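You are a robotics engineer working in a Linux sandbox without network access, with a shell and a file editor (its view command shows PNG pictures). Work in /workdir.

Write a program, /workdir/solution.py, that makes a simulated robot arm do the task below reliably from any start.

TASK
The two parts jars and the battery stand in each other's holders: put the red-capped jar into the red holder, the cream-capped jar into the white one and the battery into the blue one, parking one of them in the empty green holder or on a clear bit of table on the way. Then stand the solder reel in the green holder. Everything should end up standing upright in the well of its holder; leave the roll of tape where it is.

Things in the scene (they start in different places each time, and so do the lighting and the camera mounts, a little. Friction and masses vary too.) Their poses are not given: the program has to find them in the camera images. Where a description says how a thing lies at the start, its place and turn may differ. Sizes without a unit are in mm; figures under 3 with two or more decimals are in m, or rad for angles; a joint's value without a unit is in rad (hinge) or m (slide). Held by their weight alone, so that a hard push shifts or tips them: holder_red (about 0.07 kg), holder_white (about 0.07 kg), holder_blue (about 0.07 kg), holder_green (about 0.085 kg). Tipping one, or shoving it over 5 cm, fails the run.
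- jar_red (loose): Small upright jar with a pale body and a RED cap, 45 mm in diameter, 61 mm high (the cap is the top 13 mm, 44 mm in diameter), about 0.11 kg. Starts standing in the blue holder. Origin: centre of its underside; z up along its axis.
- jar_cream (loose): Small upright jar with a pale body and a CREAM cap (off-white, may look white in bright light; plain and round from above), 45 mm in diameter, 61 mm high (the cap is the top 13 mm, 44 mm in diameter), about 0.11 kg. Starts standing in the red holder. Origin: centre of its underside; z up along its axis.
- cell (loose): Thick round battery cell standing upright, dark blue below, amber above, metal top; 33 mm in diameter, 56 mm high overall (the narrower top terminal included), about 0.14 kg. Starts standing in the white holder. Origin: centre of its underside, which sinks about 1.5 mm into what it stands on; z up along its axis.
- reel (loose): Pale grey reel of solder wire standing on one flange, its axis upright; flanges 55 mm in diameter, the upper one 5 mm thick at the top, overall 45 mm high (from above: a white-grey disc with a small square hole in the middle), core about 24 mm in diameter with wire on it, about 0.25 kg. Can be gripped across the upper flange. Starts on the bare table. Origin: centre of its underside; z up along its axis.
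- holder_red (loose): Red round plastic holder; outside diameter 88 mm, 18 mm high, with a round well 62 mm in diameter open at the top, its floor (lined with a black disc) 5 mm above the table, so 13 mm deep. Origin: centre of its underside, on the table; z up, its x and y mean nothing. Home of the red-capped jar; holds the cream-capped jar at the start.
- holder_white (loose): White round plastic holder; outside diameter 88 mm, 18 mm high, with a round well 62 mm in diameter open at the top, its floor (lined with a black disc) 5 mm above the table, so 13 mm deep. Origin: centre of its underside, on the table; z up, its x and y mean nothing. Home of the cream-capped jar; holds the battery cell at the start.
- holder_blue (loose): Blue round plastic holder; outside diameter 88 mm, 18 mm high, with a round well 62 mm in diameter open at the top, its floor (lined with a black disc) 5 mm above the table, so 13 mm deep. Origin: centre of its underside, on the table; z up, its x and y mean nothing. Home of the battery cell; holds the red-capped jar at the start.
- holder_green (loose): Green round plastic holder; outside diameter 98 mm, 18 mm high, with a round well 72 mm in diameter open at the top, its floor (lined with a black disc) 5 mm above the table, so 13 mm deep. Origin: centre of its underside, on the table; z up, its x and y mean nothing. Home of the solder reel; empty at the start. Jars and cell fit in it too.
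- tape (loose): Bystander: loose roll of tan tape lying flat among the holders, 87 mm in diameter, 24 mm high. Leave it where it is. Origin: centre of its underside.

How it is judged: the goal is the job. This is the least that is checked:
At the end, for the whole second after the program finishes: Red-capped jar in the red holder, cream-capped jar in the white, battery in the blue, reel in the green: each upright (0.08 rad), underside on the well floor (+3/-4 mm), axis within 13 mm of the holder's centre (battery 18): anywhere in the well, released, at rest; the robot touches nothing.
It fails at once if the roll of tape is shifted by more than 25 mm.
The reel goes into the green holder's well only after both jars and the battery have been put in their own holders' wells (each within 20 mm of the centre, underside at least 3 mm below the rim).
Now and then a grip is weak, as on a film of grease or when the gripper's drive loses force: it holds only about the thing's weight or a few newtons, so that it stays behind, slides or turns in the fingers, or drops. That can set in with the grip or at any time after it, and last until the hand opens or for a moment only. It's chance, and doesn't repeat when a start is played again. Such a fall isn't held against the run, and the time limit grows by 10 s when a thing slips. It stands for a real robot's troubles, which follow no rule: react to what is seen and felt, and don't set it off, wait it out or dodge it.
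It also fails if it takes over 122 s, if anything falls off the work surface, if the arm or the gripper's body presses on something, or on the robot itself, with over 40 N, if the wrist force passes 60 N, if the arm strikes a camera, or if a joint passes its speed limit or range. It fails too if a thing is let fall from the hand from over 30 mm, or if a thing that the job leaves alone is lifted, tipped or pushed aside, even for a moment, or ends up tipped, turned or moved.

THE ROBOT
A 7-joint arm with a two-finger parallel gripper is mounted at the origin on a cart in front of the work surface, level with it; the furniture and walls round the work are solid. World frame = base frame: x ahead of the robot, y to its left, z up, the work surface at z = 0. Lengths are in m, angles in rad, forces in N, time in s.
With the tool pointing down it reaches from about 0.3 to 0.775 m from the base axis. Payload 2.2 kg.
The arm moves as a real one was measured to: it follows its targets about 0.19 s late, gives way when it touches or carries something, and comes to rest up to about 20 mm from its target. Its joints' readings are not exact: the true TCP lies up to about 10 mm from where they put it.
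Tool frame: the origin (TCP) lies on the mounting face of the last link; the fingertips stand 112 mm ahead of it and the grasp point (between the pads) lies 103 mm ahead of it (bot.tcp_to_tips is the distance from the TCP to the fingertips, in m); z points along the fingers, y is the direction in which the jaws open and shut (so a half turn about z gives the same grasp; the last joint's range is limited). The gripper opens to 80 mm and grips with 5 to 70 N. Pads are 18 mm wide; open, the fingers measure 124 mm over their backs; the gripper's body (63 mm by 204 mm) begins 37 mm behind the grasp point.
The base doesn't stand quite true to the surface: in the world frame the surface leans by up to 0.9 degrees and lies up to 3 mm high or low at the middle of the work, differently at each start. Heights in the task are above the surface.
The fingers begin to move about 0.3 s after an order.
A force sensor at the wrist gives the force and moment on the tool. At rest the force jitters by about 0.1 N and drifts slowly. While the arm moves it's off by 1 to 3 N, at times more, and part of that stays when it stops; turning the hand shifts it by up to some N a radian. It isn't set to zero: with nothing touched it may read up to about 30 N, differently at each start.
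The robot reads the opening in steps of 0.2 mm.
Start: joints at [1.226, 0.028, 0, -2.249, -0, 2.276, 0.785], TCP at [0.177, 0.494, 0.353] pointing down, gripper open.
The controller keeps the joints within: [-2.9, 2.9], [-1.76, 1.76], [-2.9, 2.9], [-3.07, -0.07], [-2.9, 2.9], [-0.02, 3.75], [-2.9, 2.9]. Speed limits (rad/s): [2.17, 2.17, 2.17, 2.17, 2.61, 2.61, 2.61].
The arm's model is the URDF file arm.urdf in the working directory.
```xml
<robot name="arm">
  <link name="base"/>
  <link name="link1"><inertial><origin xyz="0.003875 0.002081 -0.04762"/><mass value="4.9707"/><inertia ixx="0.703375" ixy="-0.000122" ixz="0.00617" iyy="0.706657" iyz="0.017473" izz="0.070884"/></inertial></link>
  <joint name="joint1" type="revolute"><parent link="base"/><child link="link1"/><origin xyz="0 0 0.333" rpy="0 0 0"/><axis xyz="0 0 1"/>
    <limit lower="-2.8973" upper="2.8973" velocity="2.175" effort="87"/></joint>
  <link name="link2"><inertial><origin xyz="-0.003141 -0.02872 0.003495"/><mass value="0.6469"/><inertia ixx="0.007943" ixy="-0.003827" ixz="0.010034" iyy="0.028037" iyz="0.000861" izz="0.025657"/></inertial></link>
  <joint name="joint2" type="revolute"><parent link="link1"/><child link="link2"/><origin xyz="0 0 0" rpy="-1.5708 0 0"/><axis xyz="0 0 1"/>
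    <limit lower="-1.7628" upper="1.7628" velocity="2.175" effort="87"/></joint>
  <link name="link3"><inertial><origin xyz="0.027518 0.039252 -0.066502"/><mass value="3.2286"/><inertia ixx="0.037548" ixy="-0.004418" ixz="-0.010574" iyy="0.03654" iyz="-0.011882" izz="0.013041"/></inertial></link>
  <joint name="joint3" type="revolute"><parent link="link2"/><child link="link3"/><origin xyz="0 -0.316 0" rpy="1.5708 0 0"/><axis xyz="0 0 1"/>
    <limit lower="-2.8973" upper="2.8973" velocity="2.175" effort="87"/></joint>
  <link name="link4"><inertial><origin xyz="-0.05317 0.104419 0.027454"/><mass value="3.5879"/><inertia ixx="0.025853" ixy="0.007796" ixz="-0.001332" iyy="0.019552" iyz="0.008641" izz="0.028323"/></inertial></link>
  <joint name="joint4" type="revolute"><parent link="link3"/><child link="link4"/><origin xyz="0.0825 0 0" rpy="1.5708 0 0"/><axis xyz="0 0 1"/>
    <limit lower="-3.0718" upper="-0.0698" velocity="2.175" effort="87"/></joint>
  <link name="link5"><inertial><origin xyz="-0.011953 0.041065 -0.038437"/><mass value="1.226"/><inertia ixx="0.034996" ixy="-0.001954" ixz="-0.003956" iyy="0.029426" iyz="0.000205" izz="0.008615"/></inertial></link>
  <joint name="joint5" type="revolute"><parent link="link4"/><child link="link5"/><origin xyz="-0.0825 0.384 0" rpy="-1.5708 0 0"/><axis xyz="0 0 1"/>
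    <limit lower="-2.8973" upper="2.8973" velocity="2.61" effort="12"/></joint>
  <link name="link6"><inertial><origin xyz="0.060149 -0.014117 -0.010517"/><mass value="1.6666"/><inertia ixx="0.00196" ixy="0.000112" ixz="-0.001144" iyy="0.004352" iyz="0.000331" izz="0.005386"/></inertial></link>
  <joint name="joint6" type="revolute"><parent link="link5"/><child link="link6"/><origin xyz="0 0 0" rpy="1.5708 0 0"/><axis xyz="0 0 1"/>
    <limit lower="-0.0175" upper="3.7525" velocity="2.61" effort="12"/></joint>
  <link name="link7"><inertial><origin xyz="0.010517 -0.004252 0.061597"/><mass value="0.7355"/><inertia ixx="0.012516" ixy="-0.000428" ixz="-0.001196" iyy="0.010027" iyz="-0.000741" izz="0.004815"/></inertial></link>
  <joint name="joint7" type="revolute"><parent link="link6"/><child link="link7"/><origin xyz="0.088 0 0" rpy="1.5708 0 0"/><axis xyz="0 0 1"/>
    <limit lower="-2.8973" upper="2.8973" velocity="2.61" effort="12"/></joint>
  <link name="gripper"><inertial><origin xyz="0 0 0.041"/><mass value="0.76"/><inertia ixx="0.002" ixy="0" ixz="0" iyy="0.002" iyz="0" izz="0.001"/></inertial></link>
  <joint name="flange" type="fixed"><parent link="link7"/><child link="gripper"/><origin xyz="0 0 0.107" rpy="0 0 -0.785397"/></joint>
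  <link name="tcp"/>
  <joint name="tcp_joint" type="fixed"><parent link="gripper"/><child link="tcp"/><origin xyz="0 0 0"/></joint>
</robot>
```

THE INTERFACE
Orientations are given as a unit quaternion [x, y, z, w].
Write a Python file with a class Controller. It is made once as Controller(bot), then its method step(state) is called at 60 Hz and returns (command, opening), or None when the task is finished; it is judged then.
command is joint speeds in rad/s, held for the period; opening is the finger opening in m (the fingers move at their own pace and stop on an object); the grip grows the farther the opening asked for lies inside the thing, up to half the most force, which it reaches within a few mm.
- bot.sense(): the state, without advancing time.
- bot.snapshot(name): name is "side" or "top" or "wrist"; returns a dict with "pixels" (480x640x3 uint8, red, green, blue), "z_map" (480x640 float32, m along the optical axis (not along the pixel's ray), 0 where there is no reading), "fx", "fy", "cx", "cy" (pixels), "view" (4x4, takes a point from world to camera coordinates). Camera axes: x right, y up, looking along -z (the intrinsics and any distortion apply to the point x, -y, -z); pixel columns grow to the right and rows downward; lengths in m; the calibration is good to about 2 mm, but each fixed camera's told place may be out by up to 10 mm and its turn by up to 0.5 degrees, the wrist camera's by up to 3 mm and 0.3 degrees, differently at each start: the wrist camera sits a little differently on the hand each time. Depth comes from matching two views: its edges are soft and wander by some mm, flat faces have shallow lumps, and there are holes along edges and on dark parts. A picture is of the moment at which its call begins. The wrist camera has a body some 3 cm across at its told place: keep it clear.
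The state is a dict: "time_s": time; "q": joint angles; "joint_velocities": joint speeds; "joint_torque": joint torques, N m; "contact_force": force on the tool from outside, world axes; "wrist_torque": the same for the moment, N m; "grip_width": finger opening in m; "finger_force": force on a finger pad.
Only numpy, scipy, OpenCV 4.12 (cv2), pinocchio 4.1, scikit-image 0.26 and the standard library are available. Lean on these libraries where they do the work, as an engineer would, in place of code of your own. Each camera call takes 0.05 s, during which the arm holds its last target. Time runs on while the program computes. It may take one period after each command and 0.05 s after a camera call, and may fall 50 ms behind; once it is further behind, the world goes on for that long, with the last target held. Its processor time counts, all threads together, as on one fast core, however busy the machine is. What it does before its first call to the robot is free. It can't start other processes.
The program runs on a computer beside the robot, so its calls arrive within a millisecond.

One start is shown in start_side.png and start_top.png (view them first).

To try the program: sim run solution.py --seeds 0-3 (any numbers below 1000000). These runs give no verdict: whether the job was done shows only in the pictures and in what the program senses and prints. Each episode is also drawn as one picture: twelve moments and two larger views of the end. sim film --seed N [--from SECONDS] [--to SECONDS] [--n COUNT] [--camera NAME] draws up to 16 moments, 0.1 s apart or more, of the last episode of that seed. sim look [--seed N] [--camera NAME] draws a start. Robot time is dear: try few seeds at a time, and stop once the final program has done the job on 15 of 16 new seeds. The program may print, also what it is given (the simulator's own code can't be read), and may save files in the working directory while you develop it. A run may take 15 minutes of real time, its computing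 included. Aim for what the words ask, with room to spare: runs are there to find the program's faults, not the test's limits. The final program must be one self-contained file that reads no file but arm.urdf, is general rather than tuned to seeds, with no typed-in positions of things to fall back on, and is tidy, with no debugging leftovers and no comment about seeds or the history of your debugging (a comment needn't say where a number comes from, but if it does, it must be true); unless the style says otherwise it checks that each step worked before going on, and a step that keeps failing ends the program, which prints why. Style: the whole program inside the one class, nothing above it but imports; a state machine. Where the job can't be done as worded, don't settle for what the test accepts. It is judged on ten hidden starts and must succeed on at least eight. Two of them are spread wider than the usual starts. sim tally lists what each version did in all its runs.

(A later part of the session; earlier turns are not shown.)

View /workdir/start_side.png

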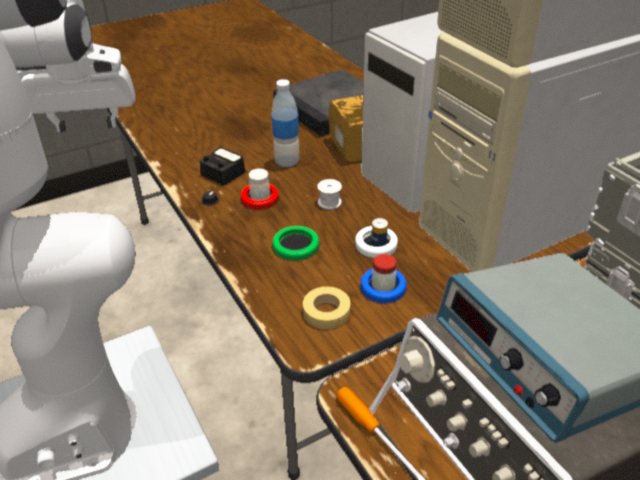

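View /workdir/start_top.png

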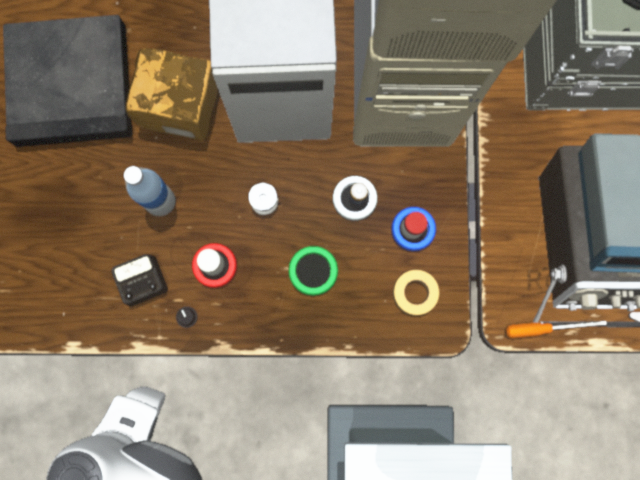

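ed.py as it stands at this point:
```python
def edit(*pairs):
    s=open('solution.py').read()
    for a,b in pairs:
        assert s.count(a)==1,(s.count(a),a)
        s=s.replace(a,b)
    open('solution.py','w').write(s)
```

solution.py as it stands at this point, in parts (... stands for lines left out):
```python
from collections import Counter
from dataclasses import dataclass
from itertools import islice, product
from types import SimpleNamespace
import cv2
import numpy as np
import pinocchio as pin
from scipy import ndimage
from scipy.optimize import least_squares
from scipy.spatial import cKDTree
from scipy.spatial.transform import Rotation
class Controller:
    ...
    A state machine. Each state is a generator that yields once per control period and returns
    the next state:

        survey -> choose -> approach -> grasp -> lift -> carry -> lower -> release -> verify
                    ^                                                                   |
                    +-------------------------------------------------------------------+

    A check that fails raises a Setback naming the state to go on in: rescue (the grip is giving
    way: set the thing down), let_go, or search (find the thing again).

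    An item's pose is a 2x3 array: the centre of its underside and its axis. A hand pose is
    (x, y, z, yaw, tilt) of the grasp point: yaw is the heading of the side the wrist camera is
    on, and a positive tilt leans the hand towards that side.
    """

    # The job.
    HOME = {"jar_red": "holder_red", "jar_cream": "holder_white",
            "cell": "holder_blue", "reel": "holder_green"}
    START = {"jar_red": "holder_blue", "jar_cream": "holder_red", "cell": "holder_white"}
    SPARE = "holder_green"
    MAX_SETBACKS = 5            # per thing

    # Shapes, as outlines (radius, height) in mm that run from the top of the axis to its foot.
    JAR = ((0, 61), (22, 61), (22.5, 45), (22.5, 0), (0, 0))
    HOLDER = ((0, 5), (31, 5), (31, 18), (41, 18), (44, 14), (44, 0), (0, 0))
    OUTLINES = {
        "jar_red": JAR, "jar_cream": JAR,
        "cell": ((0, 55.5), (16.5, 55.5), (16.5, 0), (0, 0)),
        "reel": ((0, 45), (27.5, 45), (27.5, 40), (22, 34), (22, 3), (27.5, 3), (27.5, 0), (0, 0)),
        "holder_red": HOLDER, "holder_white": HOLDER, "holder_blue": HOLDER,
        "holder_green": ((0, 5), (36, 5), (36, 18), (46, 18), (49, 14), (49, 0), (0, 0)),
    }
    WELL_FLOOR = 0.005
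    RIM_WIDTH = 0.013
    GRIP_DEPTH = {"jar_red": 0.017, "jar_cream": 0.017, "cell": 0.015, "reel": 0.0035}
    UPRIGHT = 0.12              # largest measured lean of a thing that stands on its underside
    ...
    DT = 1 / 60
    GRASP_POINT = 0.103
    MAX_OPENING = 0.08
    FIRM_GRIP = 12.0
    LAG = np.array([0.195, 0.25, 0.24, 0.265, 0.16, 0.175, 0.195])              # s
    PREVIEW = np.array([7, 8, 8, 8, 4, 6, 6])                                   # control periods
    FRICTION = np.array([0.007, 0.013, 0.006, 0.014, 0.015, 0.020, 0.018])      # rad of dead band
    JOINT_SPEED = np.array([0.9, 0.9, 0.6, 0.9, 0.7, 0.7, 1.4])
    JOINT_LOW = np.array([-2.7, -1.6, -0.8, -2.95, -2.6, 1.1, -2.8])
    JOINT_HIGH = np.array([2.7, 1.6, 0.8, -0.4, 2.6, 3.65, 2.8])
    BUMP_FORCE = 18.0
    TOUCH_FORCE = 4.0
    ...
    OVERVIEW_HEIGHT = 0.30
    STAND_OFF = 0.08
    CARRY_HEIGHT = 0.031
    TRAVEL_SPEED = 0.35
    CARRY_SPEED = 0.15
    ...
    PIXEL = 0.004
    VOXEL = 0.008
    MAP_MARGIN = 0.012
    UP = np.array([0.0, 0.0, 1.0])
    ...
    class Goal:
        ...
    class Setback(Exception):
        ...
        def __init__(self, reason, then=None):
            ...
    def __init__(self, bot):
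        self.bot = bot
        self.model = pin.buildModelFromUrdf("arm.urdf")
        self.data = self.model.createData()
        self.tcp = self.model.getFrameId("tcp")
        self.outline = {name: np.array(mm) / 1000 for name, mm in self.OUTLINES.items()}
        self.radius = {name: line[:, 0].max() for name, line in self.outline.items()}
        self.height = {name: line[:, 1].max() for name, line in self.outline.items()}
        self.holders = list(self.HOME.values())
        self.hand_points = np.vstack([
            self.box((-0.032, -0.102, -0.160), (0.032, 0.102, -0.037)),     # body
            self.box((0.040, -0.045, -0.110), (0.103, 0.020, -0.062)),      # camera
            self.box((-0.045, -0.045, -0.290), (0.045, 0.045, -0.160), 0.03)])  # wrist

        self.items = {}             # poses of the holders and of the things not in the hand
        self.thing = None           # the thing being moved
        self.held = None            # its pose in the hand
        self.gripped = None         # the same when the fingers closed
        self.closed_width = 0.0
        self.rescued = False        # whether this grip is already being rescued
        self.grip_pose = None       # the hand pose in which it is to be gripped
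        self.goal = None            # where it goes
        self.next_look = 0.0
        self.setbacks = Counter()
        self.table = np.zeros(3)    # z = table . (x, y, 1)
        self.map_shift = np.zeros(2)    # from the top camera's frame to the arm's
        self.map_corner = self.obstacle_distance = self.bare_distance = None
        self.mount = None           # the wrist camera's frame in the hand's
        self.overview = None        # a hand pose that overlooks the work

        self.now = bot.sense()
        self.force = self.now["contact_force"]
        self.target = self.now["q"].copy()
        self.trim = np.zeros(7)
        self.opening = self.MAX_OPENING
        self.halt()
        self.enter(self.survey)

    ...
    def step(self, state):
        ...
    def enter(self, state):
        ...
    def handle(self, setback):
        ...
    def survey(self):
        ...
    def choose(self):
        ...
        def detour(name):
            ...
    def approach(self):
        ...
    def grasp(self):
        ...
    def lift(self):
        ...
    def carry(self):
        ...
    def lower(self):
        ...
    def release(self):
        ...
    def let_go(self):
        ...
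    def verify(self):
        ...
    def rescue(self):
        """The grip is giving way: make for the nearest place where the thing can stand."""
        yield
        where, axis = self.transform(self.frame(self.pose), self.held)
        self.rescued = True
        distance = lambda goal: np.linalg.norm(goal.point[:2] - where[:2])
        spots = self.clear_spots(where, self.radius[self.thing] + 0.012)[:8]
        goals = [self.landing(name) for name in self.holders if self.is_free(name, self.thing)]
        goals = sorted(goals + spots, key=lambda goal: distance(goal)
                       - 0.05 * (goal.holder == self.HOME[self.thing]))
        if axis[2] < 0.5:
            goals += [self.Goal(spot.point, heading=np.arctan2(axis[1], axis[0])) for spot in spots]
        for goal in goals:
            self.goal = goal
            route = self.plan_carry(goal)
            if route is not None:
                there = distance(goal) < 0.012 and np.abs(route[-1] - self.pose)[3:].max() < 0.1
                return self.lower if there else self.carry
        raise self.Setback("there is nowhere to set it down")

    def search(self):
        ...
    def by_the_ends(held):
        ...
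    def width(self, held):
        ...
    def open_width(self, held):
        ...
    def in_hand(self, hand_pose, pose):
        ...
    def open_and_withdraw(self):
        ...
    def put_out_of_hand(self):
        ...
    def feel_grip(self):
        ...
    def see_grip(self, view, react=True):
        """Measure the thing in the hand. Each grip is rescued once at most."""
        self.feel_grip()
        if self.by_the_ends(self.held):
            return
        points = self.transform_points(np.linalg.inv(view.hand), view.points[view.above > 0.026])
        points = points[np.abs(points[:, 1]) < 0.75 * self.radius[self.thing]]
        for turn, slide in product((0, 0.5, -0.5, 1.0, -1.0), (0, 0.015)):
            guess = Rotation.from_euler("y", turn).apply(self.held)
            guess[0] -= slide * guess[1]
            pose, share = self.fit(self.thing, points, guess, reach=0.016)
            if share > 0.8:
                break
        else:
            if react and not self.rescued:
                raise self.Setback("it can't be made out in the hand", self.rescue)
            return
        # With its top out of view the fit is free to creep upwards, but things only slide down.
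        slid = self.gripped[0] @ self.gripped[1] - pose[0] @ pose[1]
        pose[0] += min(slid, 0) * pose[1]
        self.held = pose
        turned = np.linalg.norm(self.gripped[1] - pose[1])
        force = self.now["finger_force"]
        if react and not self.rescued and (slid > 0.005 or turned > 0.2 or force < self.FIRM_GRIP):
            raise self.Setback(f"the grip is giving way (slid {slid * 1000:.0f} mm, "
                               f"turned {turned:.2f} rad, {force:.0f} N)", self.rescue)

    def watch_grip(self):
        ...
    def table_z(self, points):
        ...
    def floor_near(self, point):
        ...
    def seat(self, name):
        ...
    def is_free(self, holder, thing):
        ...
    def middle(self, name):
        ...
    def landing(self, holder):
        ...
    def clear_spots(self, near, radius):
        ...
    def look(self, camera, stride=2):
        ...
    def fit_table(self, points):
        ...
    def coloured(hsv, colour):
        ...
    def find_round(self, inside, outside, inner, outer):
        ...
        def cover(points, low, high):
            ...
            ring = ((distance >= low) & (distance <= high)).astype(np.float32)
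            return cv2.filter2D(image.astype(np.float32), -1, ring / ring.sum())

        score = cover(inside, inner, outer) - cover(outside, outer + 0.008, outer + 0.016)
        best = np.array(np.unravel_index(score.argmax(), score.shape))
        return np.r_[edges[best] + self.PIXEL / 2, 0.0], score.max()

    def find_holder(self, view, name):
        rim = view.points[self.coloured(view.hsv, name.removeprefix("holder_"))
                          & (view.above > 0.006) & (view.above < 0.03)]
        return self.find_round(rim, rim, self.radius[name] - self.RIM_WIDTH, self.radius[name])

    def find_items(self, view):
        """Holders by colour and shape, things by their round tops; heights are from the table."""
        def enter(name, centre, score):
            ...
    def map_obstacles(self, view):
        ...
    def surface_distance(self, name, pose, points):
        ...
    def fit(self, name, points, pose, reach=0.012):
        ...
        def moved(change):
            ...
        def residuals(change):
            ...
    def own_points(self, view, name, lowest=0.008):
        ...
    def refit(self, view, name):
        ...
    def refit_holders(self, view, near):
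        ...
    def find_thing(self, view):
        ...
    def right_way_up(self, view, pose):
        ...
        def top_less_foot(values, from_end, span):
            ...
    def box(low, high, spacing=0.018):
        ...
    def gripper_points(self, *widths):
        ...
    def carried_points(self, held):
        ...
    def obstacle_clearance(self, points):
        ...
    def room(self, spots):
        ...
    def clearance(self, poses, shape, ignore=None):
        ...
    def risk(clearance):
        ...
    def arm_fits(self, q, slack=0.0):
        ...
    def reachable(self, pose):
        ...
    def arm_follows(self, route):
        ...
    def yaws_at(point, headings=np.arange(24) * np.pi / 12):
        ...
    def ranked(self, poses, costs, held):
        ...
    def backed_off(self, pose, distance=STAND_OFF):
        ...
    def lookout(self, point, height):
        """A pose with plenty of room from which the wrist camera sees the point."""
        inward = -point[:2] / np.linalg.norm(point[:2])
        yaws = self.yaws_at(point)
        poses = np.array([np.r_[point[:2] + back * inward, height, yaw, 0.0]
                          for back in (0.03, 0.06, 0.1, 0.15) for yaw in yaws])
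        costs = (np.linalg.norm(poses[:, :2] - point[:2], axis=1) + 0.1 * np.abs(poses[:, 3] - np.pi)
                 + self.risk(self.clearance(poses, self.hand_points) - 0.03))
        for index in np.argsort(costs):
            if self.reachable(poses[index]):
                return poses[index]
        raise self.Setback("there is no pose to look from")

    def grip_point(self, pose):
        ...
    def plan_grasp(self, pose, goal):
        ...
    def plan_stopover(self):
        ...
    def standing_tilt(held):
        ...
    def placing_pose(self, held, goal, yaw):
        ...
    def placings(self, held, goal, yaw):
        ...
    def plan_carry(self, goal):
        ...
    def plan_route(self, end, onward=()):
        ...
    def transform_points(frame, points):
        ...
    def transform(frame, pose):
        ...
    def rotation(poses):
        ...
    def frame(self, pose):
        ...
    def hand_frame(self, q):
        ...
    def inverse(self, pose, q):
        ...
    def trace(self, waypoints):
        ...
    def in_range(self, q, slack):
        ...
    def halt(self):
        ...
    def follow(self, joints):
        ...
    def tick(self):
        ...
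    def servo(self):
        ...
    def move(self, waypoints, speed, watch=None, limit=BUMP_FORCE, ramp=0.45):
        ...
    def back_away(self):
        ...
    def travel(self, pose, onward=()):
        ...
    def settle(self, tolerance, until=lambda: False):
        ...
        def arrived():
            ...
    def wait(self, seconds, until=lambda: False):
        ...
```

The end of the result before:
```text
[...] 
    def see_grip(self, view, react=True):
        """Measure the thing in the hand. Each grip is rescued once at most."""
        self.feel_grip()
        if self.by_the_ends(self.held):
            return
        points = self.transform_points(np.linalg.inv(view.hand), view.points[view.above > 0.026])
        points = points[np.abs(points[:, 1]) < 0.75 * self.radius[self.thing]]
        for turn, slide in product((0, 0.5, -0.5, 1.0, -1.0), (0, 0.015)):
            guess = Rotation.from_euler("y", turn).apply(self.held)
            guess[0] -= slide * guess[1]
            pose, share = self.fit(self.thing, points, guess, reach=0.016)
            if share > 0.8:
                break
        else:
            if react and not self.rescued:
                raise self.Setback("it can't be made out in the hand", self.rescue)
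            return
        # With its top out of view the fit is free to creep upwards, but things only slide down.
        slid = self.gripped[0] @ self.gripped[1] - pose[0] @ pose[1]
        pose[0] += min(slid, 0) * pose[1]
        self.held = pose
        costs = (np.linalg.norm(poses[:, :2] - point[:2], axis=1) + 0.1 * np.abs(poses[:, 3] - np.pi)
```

```bash
cd /workdir; python - <<'E'
from ed import edit
edit(("""        costs = (np.linalg.norm(poses[:, :2] - point[:2], axis=1) + 0.1 * np.abs(poses[:, 3] - np.pi)
""","""        costs = (np.linalg.norm(poses[:, :2] - point[:2], axis=1)
                 + 0.1 * np.abs(poses[:, 3] - np.pi)
"""),
("MAX_SETBACKS = 5 ","MAX_SETBACKS = 6 "),
("        self.rescued = True\n","        self.gripped, self.rescued = self.held.copy(), True\n"),
("# the same when the fingers closed","# the same when the fingers closed, or a rescue began"),
('''"""Measure the thing in the hand. Each grip is rescued once at most."""''','''"""Measure the thing in the hand and, with `react`, call for a rescue if it is slipping."""'''),
("""        if react and not self.rescued and (slid > 0.005 or turned > 0.2 or force < self.FIRM_GRIP):
""","""        weak = force < self.FIRM_GRIP and not self.rescued
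        if react and (slid > 0.005 or turned > 0.2 or weak):
"""),
("""    A check that fails raises a Setback naming the state to go on in: rescue (the grip is giving
    way: set the thing down), let_go, or search (find the thing again).
""","""    A check that fails raises a Setback naming the state to go on in: one of those, or rescue (set
    down a slipping thing), let_go (give up a bad grip) or search (find the thing again). Too many
    setbacks with one thing end the program.
"""))
E
awk 'length>100' solution.py; sed -n '420,$p' solution.py | head -330 >/dev/null; sim run solution.py --seeds 100-103
```

```text
seed 100: ran (60.02 s, 0.78 s of it while the program computed)
  peaks (forces smoothed over 0.04 s; joint_speed as a share of its limit): {'wrist_N': 4.31, 'joint_speed': 0.54}
  printed:
    Done after 58.7 s: everything stands in its holder.
seed 101: ran (60.5 s, 1.27 s of it while the program computed)
  peaks (forces smoothed over 0.04 s; joint_speed as a share of its limit): {'wrist_N': 3.54, 'joint_speed': 0.54}
  printed:
    Done after 59.2 s: everything stands in its holder.
seed 102: ran (58.56 s, 1.11 s of it while the program computed)
  peaks (forces smoothed over 0.04 s; joint_speed as a share of its limit): {'wrist_N': 5.61, 'joint_speed': 0.54}
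  printed:
    Done after 57.3 s: everything stands in its holder.
seed 103: ran (57.33 s, 0.92 s of it while the program computed)
  peaks (forces smoothed over 0.04 s; joint_speed as a share of its limit): {'wrist_N': 3.28, 'joint_speed': 0.54}
  printed:
    Done after 56.0 s: everything stands in its holder.
seed 100 drawn, picture: /workdir/pics/film_21_100.png
seed 101 drawn, picture: /workdir/pics/film_21_101.png
seed 102 drawn, picture: /workdir/pics/film_21_102.png
seed 103 drawn, picture: /workdir/pics/film_21_103.png
4 run
```

```bash
cd /workdir; sim run solution.py --seeds 104-107; cat > ends.py <<'E'
import sys,glob,cv2,numpy as np
I=[]
for s in range(int(sys.argv[1]),int(sys.argv[2])+1):
    i=cv2.imread(sorted(glob.glob(f'pics/film_*_{s}.png'))[-1]);a=cv2.resize(i[0:225,0:300][50:190,60:240],(360,280));b=cv2.resize(i[450:675,900:1200][50:190,60:240],(360,280));c=cv2.resize(i[675:,600:][110:340,100:470],(450,280))
    r=np.hstack([a,b,c]);cv2.putText(r,str(s),(5,25),0,.8,(0,255,255),2);I.append(r)
cv2.imwrite('m.png',np.vstack(I))
E
python ends.py 100 107
```

View /workdir/m.png

```text
seed 104: ran (57.31 s, 0.91 s of it while the program computed)
  peaks (forces smoothed over 0.04 s; joint_speed as a share of its limit): {'wrist_N': 4.71, 'joint_speed': 0.54}
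  printed:
    Done after 56.0 s: everything stands in its holder.
seed 105: ran (61.7 s, 0.9 s of it while the program computed)
  peaks (forces smoothed over 0.04 s; joint_speed as a share of its limit): {'wrist_N': 3.05, 'joint_speed': 0.54}
  printed:
    Done after 60.4 s: everything stands in its holder.
seed 106: ran (57.98 s, 0.78 s of it while the program computed)
  peaks (forces smoothed over 0.04 s; joint_speed as a share of its limit): {'wrist_N': 3.89, 'joint_speed': 0.54}
  printed:
    Done after 56.7 s: everything stands in its holder.
seed 107: ran (64.65 s, 1.03 s of it while the program computed)
  peaks (forces smoothed over 0.04 s; joint_speed as a share of its limit): {'wrist_N': 5.73, 'joint_speed': 0.54}
  printed:
    39.3 s, lift (jar_red): the grip is giving way (slid 27 mm, turned 0.01 rad, 2 N)
    39.9 s, lower (jar_red): it left the fingers
    Done after 63.4 s: everything stands in its holder.
seed 104 drawn, picture: /workdir/pics/film_25_104.png
seed 105 drawn, picture: /workdir/pics/film_25_105.png
seed 106 drawn, picture: /workdir/pics/film_25_106.png
seed 107 drawn, picture: /workdir/pics/film_25_107.png
4 run
```

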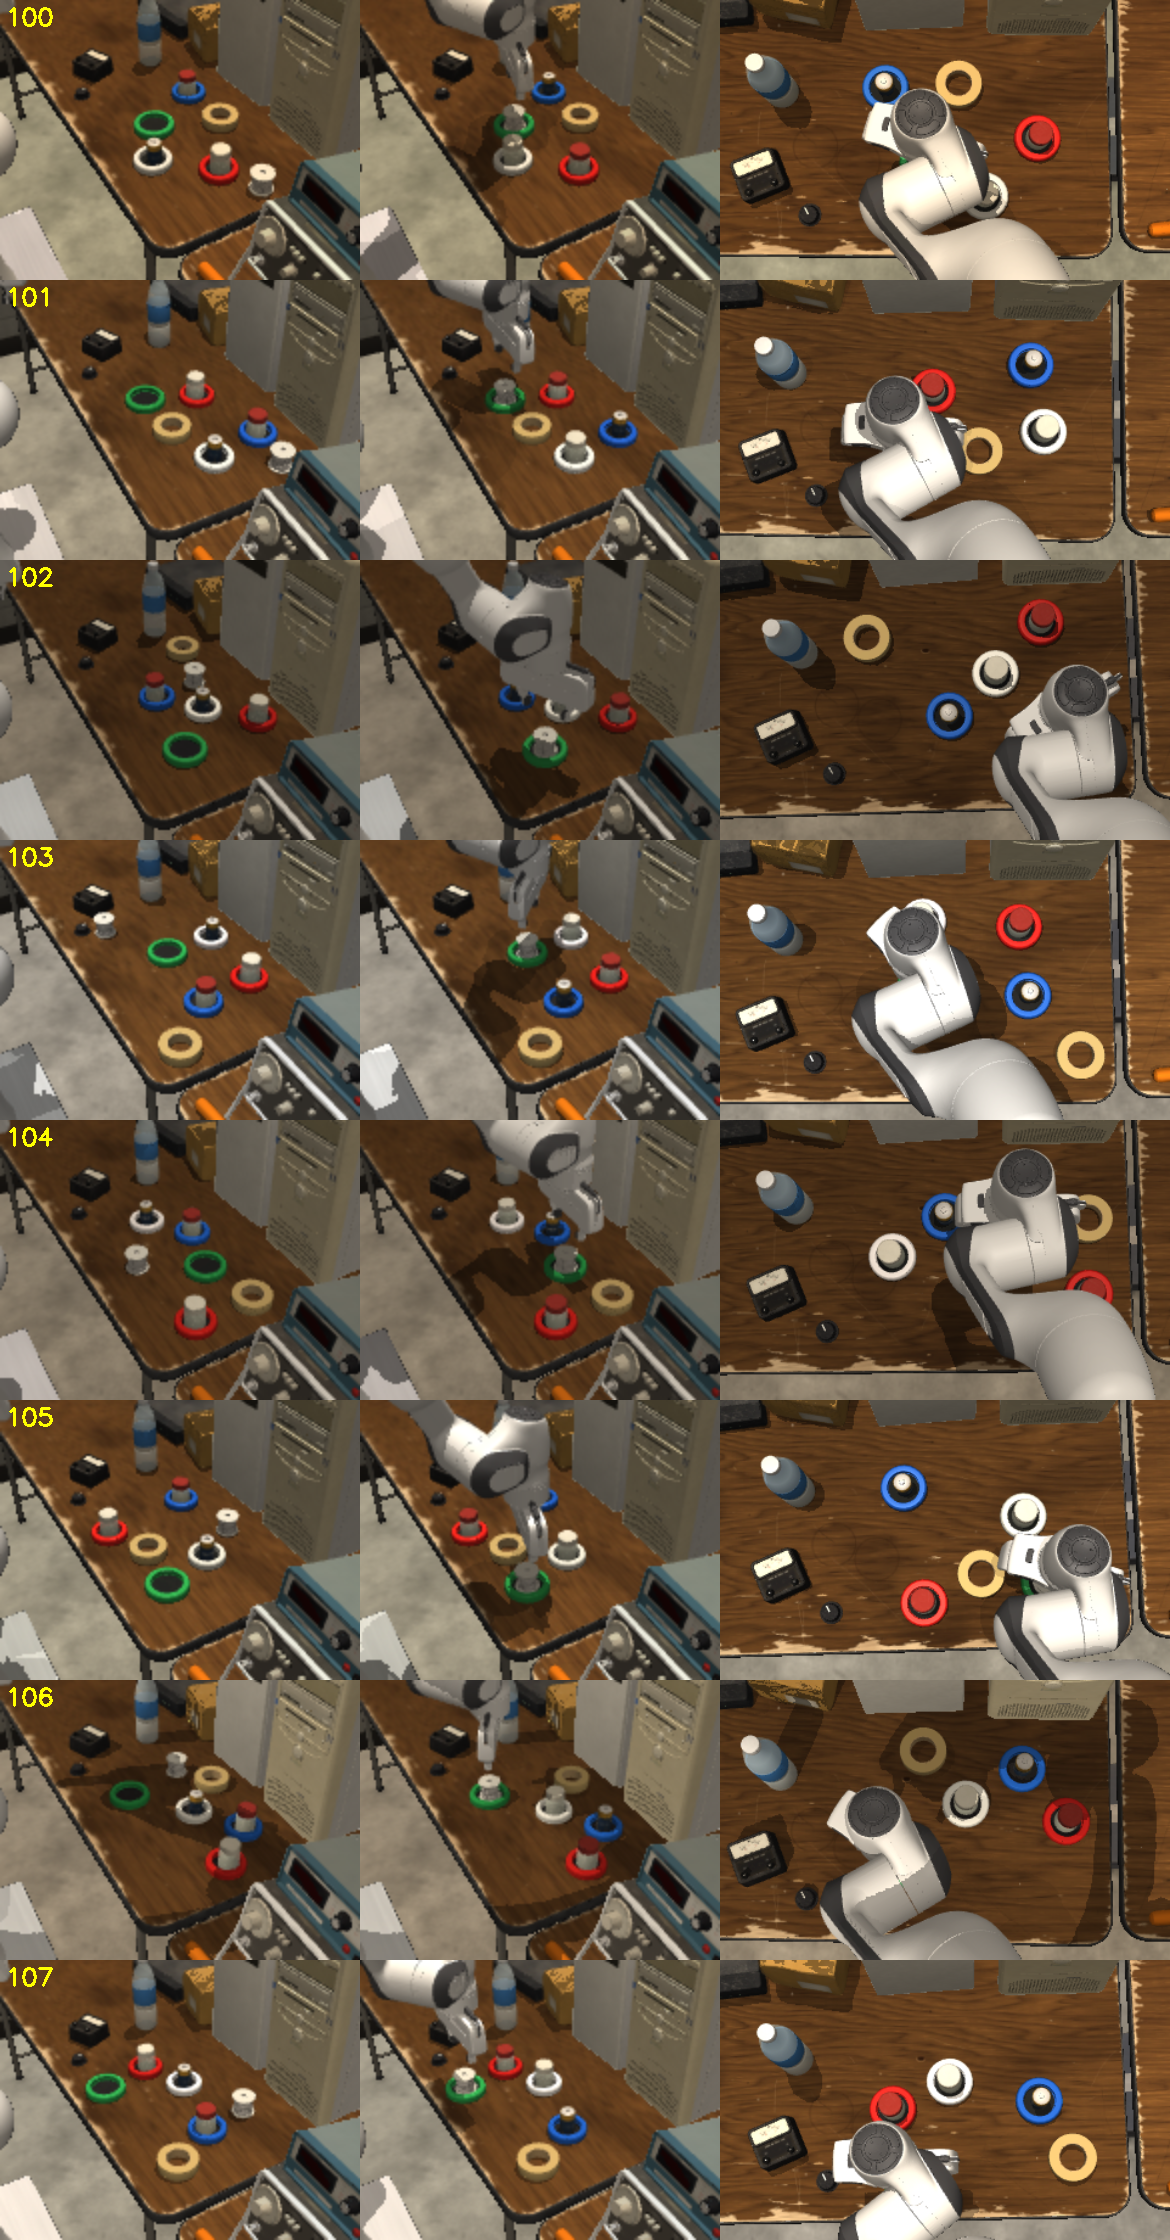

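```bash
cd /workdir; for s in $(seq 200 259); do sim look --seed $s --camera top; done | awk '{print $2}' >> looks.txt; cat > col.py <<'E'
import cv2,numpy as np
from solution import Controller as C
d=np.hypot(*np.mgrid[-32:33,-32:33]);R=[]
def ring(a,b):k=((d>=a)&(d<=b)).astype('f4');return k/k.sum()
for f in open('looks.txt'):
    im=cv2.imread(f.strip())[135:350,160:470];row=[]
    for gain in (1,.7):
        h=cv2.cvtColor((im*gain).astype('u1'),cv2.COLOR_BGR2HSV)
        for c,a,b in (('white',16.5,22),('red',16.5,22),('blue',16.5,22),('green',19,24.5)):
            m=C.coloured(h.reshape(-1,3),c).reshape(h.shape[:2]).astype('f4');s=cv2.filter2D(m,-1,ring(a,b))-cv2.filter2D(m,-1,ring(b+4,b+8))
            y,x=np.unravel_index(s.argmax(),s.shape);row.append(s.max())
            if c=='white' and gain==1:
                Y,X=np.mgrid[:h.shape[0],:h.shape[1]];r=np.hypot(Y-y,X-x);on=(r>17)&(r<21);s[r<40]=0;ex=[np.median(h[on][:,2]),np.median(h[on][:,1]),s.max()]
    R.append(row+ex)
R=np.array(R);np.set_printoptions(precision=2,suppress=True,linewidth=150);print(len(R));print(R.min(0));print(R.max(0))
E
python col.py
```

```text
84
[  0.85   0.81   0.88   0.9    0.85   0.81   0.87   0.9  208.     0.     0.3 ]
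[  1.     1.     1.     1.     1.     1.     1.     1.   255.    27.     0.85]
```

```bash
cd /workdir; cat >> col.py <<'E'
F=[f.strip() for f in open('looks.txt')];o=np.argsort(-R[:,-1])[:6];print(R[o][:,[0,-1]],o)
cv2.imwrite('m.png',np.vstack([np.hstack([cv2.imread(F[i])[100:370,80:500] for i in oo]) for oo in (o[:3],o[3:])]))
E
python col.py
```

View /workdir/m.png

```text
84
[  0.85   0.81   0.88   0.9    0.85   0.81   0.87   0.9  208.     0.     0.3 ]
[  1.     1.     1.     1.     1.     1.     1.     1.   255.    27.     0.85]
[[1.   0.85]
 [0.85 0.73]
 [1.   0.73]
 [0.99 0.73]
 [1.   0.73]
 [1.   0.73]] [22 35 44 78 81 45]
```

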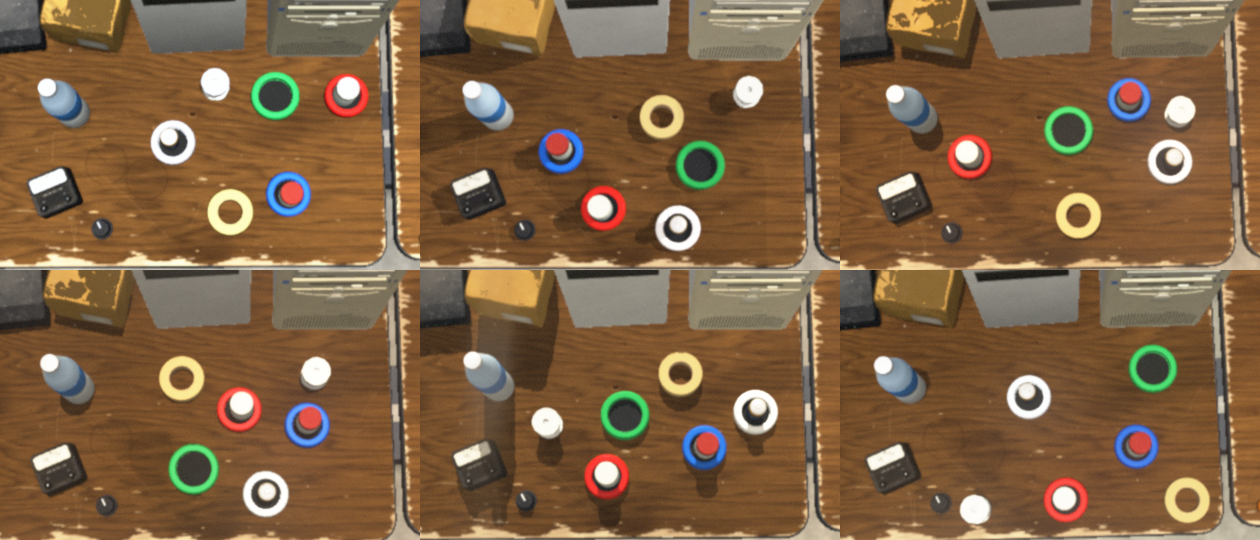

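```bash
cd /workdir; python - <<'E'
from ed import edit
edit(("""    def find_holder(self, view, name):
""",'''    def find_holder(self, view, name):
        """The centre and score of the holder, as things stand at the start."""
'''),
("""        return self.find_round(rim, rim,""","""        if name in self.START.values():     # in bright light the tape is a white ring too, but empty
            tops = view.points[(view.above > 0.05) & (view.above < 0.075)]
            rim = rim[cKDTree(tops[:, :2]).query(rim[:, :2])[0] < self.radius[name]]
        return self.find_round(rim, rim,"""))
E
awk 'length>100' solution.py; OMP_NUM_THREADS=1 python off.py 2>&1 | grep -A1 -E '^d/'; sim run solution.py --seeds 32; sim run solution.py --seeds 300-303; md5sum solution.py
```

```text
        if name in self.START.values():     # in bright light the tape is a white ring too, but empty
d/start_130770.pkl 0.33805124000000003 [0.5139 0.2178 0.3    3.1416 0.    ]
[0.97, 0.95, 0.97, 0.98]
--
d/start_16271.pkl 0.291182462 [0.5007 0.1428 0.3    3.1416 0.    ]
[0.97, 0.99, 0.94, 0.88]
--
d/start_4335.pkl 0.30316334600000006 [0.5133 0.1872 0.3    3.1416 0.    ]
[1.0, 0.99, 0.98, 0.99]
--
d/start_52345.pkl 0.29766590400000004 [0.5079 0.2162 0.3    3.1416 0.    ]
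[1.0, 0.96, 0.98, 0.96]
seed 32: ran (58.8 s, 0.92 s of it while the program computed)
  peaks (forces smoothed over 0.04 s; joint_speed as a share of its limit): {'wrist_N': 4.92, 'joint_speed': 0.54}
  printed:
    Done after 57.5 s: everything stands in its holder.
seed 32 drawn, picture: /workdir/pics/film_26_32.png
1 run
seed 300: ran (57.47 s, 0.85 s of it while the program computed)
  peaks (forces smoothed over 0.04 s; joint_speed as a share of its limit): {'wrist_N': 4.3, 'joint_speed': 0.54}
  printed:
    Done after 56.2 s: everything stands in its holder.
seed 301: ran (64.68 s, 1.07 s of it while the program computed)
  peaks (forces smoothed over 0.04 s; joint_speed as a share of its limit): {'wrist_N': 4.49, 'joint_speed': 0.54}
  printed:
    Done after 63.4 s: everything stands in its holder.
seed 302: ran (56.99 s, 0.81 s of it while the program computed)
  peaks (forces smoothed over 0.04 s; joint_speed as a share of its limit): {'wrist_N': 4.31, 'joint_speed': 0.54}
  printed:
    Done after 55.7 s: everything stands in its holder.
seed 303: ran (56.77 s, 0.82 s of it while the program computed)
  peaks (forces smoothed over 0.04 s; joint_speed as a share of its limit): {'wrist_N': 3.92, 'joint_speed': 0.54}
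  printed:
    Done after 55.5 s: everything stands in its holder.
seed 300 drawn, picture: /workdir/pics/film_30_300.png
seed 301 drawn, picture: /workdir/pics/film_30_301.png
seed 302 drawn, picture: /workdir/pics/film_30_302.png
seed 303 drawn, picture: /workdir/pics/film_30_303.png
4 run
11a156f358d9fdd48f2e2492e7915c5e  solution.py
```

```bash
cd /workdir; sim run solution.py --seeds 304-307 | grep -v drawn; python ends.py 300 307
```

View /workdir/m.png

```text
seed 304: ran (76.28 s, 1.15 s of it while the program computed)
  peaks (forces smoothed over 0.04 s; joint_speed as a share of its limit): {'wrist_N': 3.55, 'joint_speed': 0.54}
  printed:
    8.8 s, carry (jar_cream): the grip is giving way (slid 15 mm, turned 0.01 rad, 42 N)
    28.3 s, lift (jar_red): the grip is giving way (slid 27 mm, turned 0.00 rad, 6 N)
    28.9 s, lower (jar_red): it left the fingers
    Done after 75.0 s: everything stands in its holder.
seed 305: ran (58.43 s, 0.96 s of it while the program computed)
  peaks (forces smoothed over 0.04 s; joint_speed as a share of its limit): {'wrist_N': 5.3, 'joint_speed': 0.54}
  printed:
    Done after 57.1 s: everything stands in its holder.
seed 306: ran (58.94 s, 0.86 s of it while the program computed)
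  peaks (forces smoothed over 0.04 s; joint_speed as a share of its limit): {'wrist_N': 4.24, 'joint_speed': 0.54}
  printed:
    Done after 57.6 s: everything stands in its holder.
seed 307: ran (58.45 s, 1.02 s of it while the program computed)
  peaks (forces smoothed over 0.04 s; joint_speed as a share of its limit): {'wrist_N': 4.99, 'joint_speed': 0.54}
  printed:
    Done after 57.1 s: everything stands in its holder.
4 run
```

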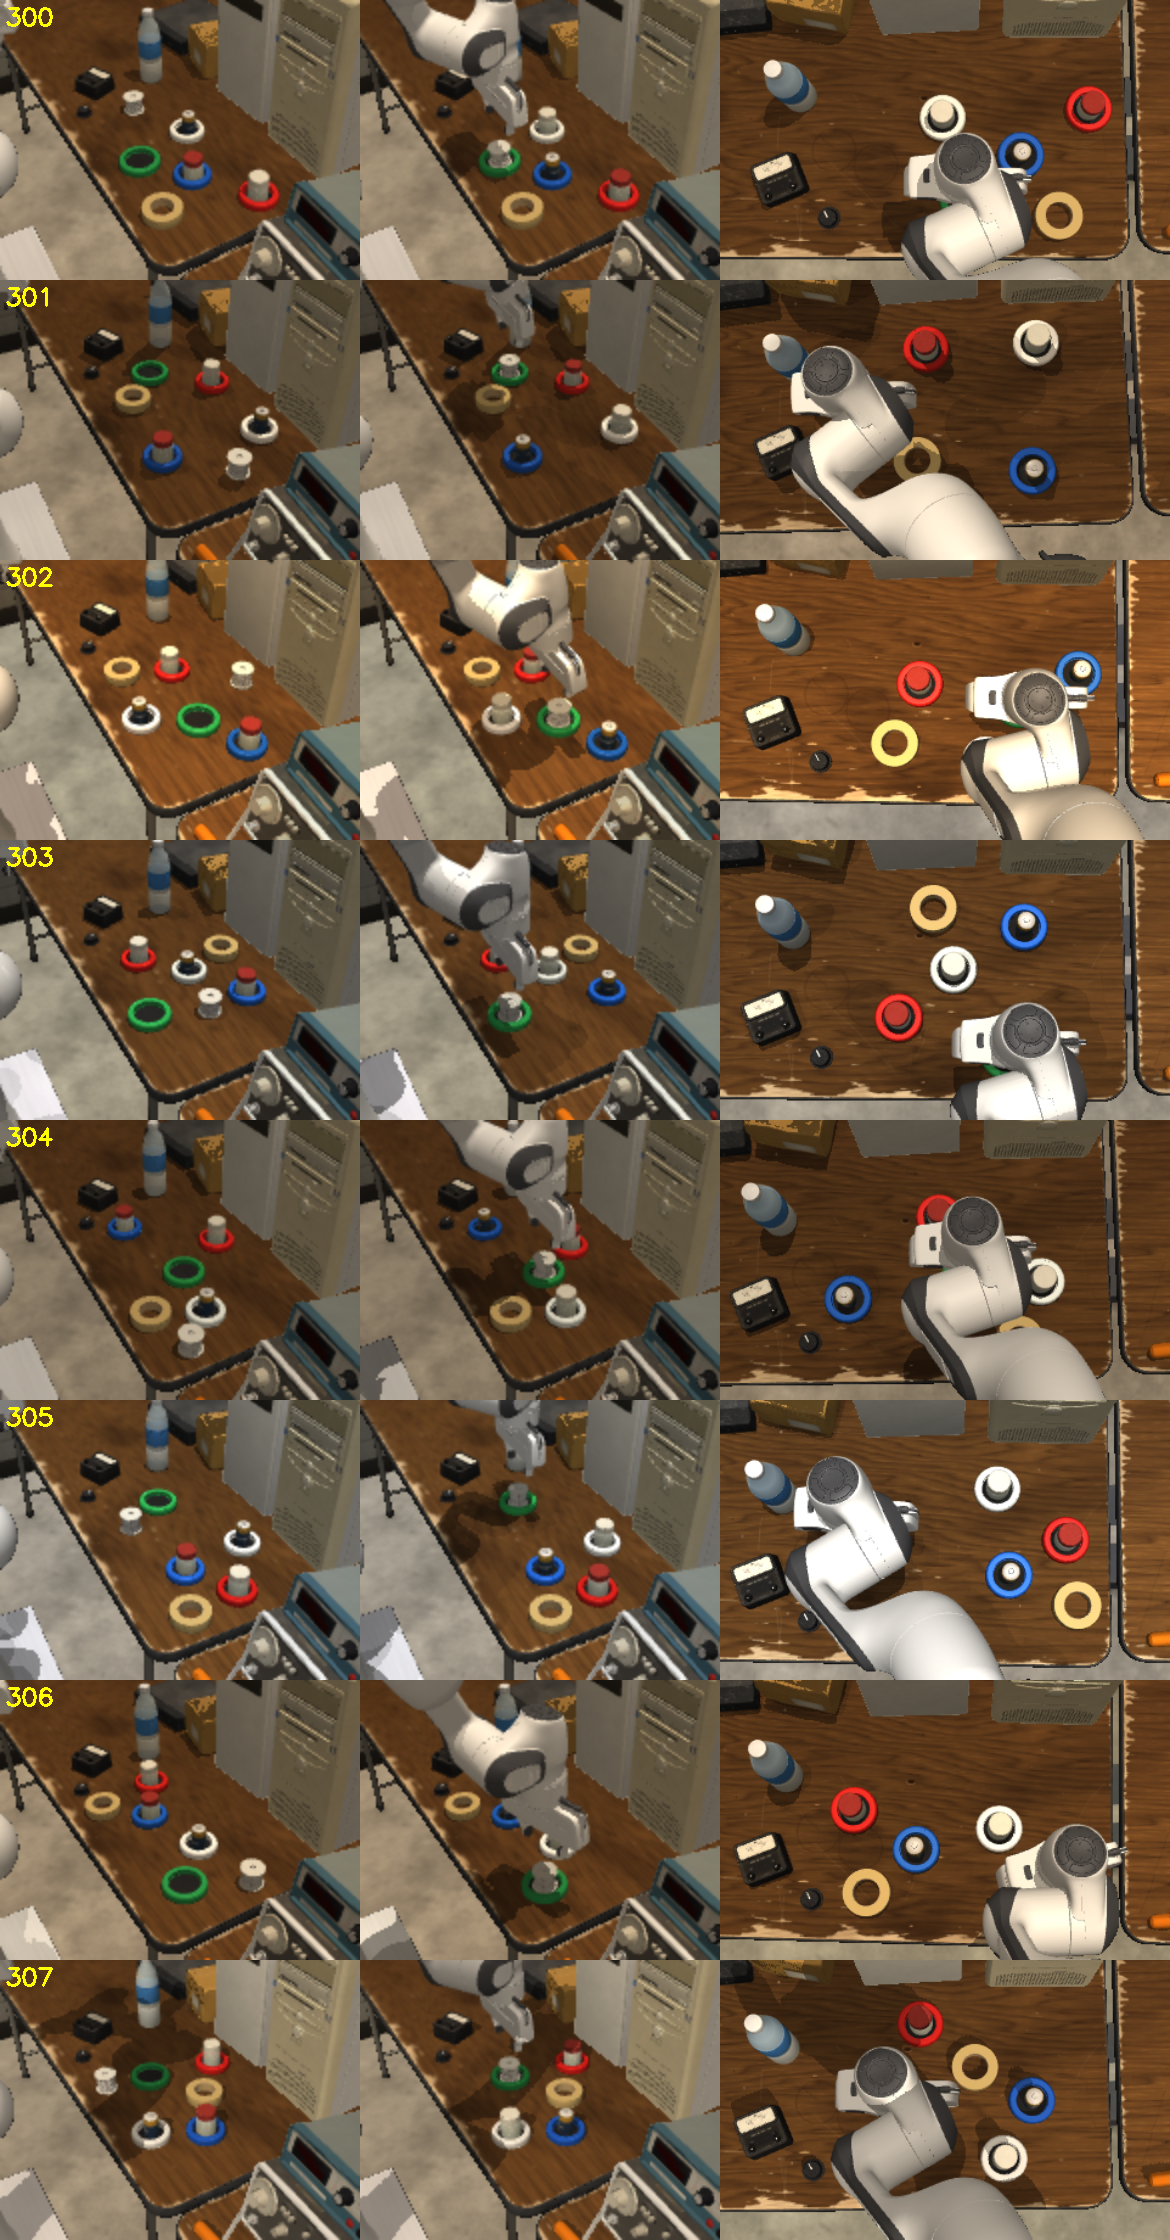

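```bash
cd /workdir; sim run solution.py --seeds 308-311 | grep -v drawn; sim run solution.py --seeds 312-314 | grep -v drawn; python ends.py 32 32; cp m.png m2.png; python ends.py 308 314; python -c "
import cv2,numpy as np;cv2.imwrite('m.png',np.vstack([cv2.imread('m2.png'),cv2.imread('m.png')]))"; sim tally
```

View /workdir/m.png

```text
seed 308: ran (59.7 s, 1.05 s of it while the program computed)
  peaks (forces smoothed over 0.04 s; joint_speed as a share of its limit): {'wrist_N': 4.34, 'joint_speed': 0.54}
  printed:
    Done after 58.4 s: everything stands in its holder.
seed 309: ran (58.25 s, 1.07 s of it while the program computed)
  peaks (forces smoothed over 0.04 s; joint_speed as a share of its limit): {'wrist_N': 4.01, 'joint_speed': 0.54}
  printed:
    Done after 57.0 s: everything stands in its holder.
seed 310: ran (59.49 s, 1.02 s of it while the program computed)
  peaks (forces smoothed over 0.04 s; joint_speed as a share of its limit): {'wrist_N': 3.72, 'joint_speed': 0.54}
  printed:
    Done after 58.2 s: everything stands in its holder.
seed 311: ran (57.2 s, 0.82 s of it while the program computed)
  peaks (forces smoothed over 0.04 s; joint_speed as a share of its limit): {'wrist_N': 3.44, 'joint_speed': 0.54}
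  printed:
    Done after 55.9 s: everything stands in its holder.
4 run
seed 312: ran (63.64 s, 1.09 s of it while the program computed)
  peaks (forces smoothed over 0.04 s; joint_speed as a share of its limit): {'wrist_N': 4.32, 'joint_speed': 0.54}
  printed:
    Done after 62.3 s: everything stands in its holder.
seed 313: ran (58.9 s, 0.93 s of it while the program computed)
  peaks (forces smoothed over 0.04 s; joint_speed as a share of its limit): {'wrist_N': 3.94, 'joint_speed': 0.54}
  printed:
    Done after 57.6 s: everything stands in its holder.
seed 314: ran (70.23 s, 1.3 s of it while the program computed)
  peaks (forces smoothed over 0.04 s; joint_speed as a share of its limit): {'wrist_N': 4.32, 'joint_speed': 0.54}
  printed:
    56.3 s, lift (reel): it left the fingers
    Done after 68.9 s: everything stands in its holder.
3 run
version 1, probe.py: 4 runs, on seeds 1-4; peak wrist force 0 N, highest fall 0 mm, largest shift of a thing to be left alone 0 mm
version 2, probe.py: 1 runs, on seeds 4; peak wrist force 1 N, highest fall 0 mm, largest shift of a thing to be left alone 0 mm
version 3, dev.py: 1 runs, on seeds 4; peak wrist force 8 N, highest fall 0 mm, largest shift of a thing to be left alone 0 mm
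version 4, dev.py: 5 runs, on seeds 10-14; peak wrist force 14 N, highest fall 2 mm, largest shift of a thing to be left alone 0 mm
version 5, dev.py: 2 runs, on seeds 11-12; peak wrist force 4 N, highest fall 0 mm, largest shift of a thing to be left alone 0 mm
version 6, dev.py: 1 runs, on seeds 13; peak wrist force 4 N, highest fall 34 mm, largest shift of a thing to be left alone 0 mm
version 7, dev.py: 1 runs, on seeds 14; peak wrist force 3 N, highest fall 8 mm, largest shift of a thing to be left alone 0 mm
version 8, dev.py: 1 runs, on seeds 13; peak wrist force 3 N, highest fall 20 mm, largest shift of a thing to be left alone 0 mm
version 9, dev.py: 1 runs, on seeds 14; peak wrist force 4 N, highest fall 3 mm, largest shift of a thing to be left alone 0 mm
version 10, solution.py: 8 runs, on seeds 100-107; peak wrist force 6 N, highest fall 0 mm, largest shift of a thing to be left alone 0 mm
version 11, solution.py as it stands: 16 runs, on seeds 32,300-314; peak wrist force 5 N, highest fall 0 mm, largest shift of a thing to be left alone 0 mm
```

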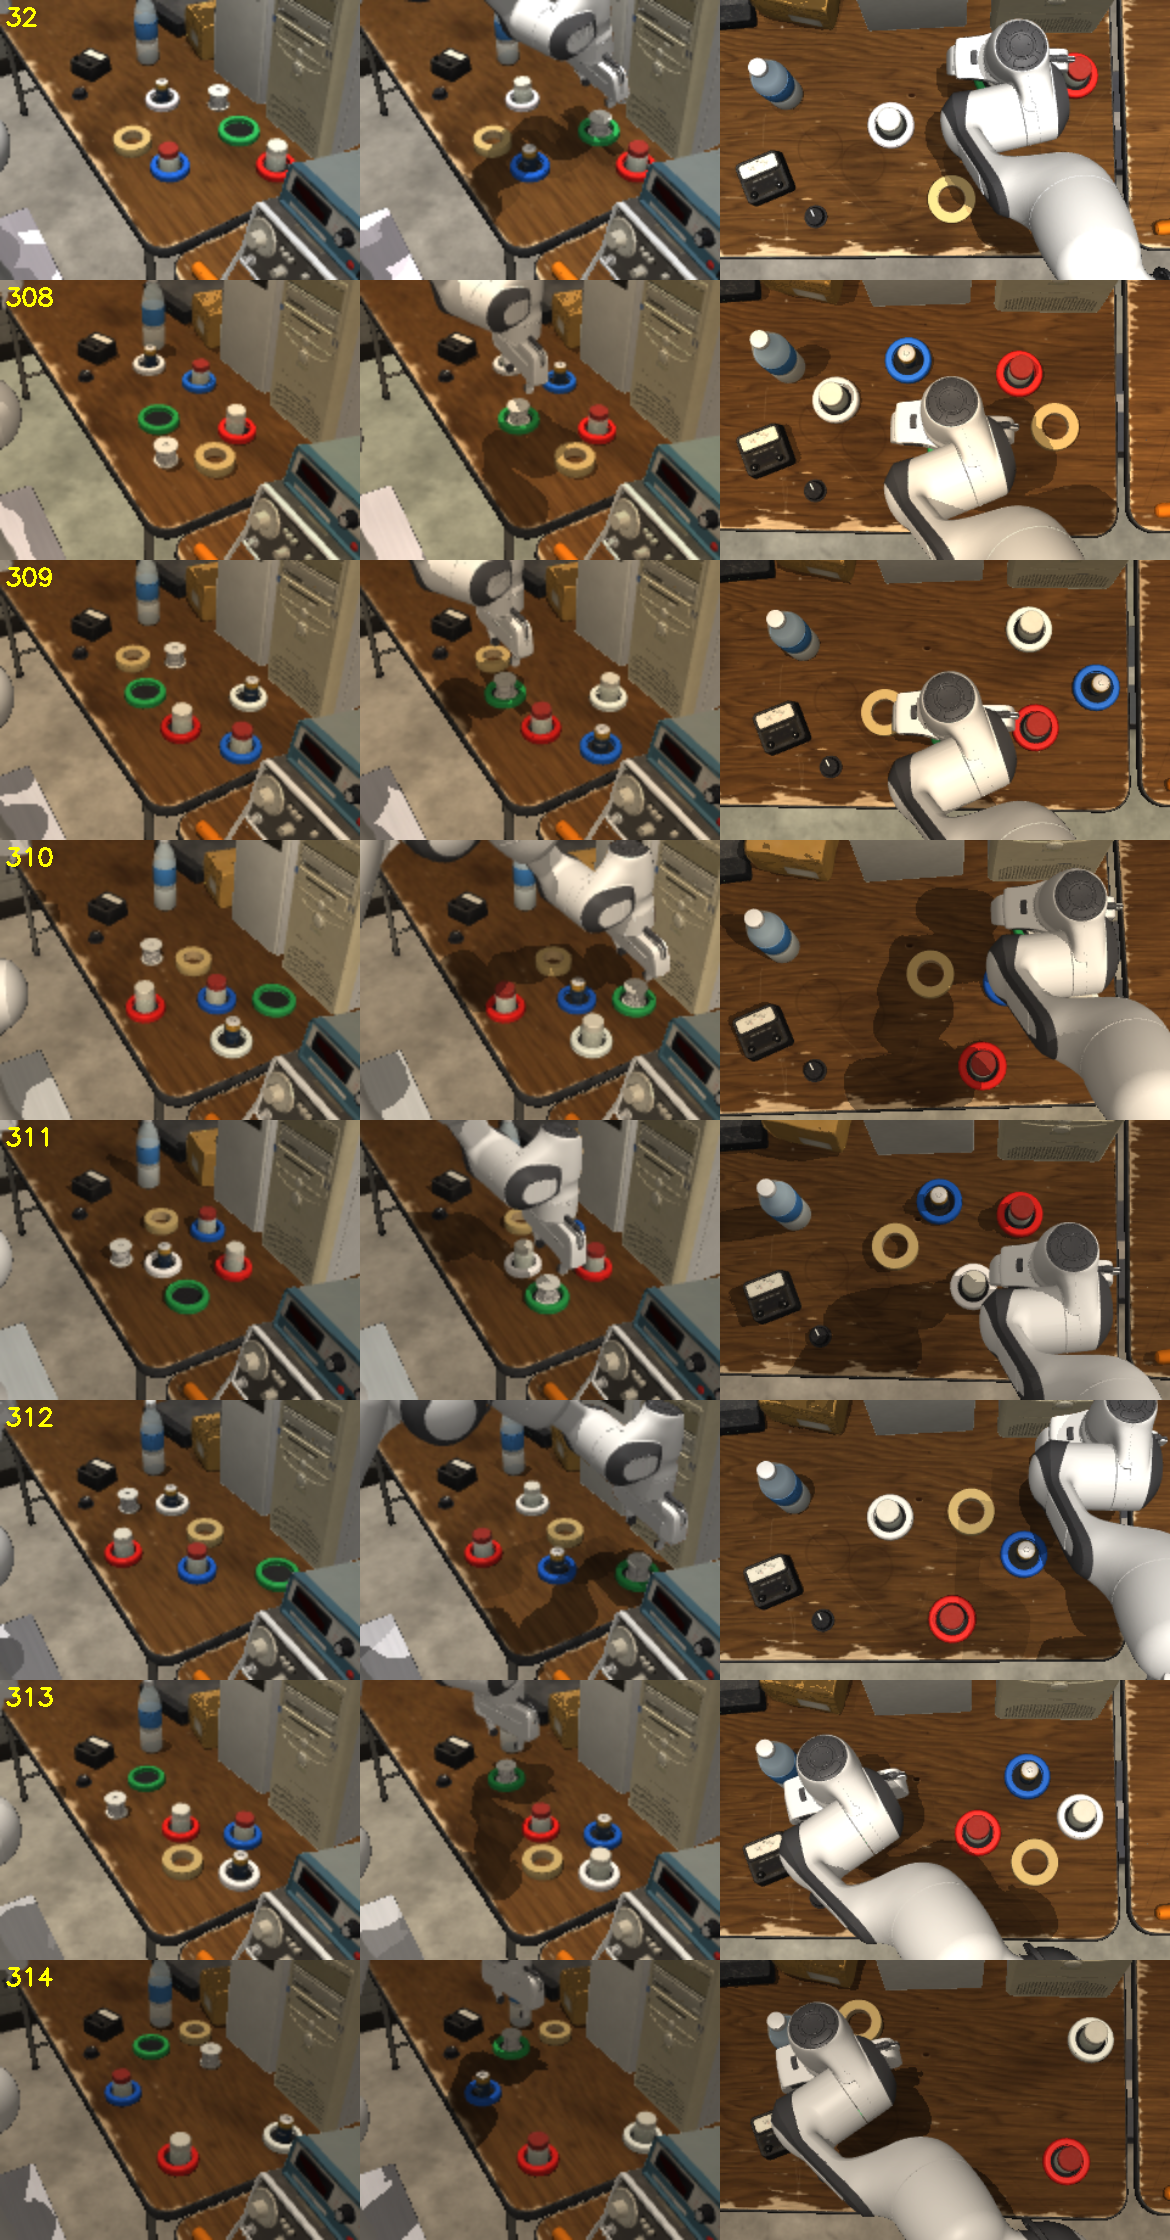

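```bash
cd /workdir; rm -rf d __pycache__ an*.py off*.py idn.py tune*.py probe.py dev.py mkdev.py fault.py ed.py rep.py tr.py sh.py salv.py stress.py col.py ends.py ?.txt looks.txt m.png m2.png; ls; md5sum solution.py
```

```text
arm.urdf
pics
solution.py
start_side.png
start_top.png
11a156f358d9fdd48f2e2492e7915c5e  solution.py
```

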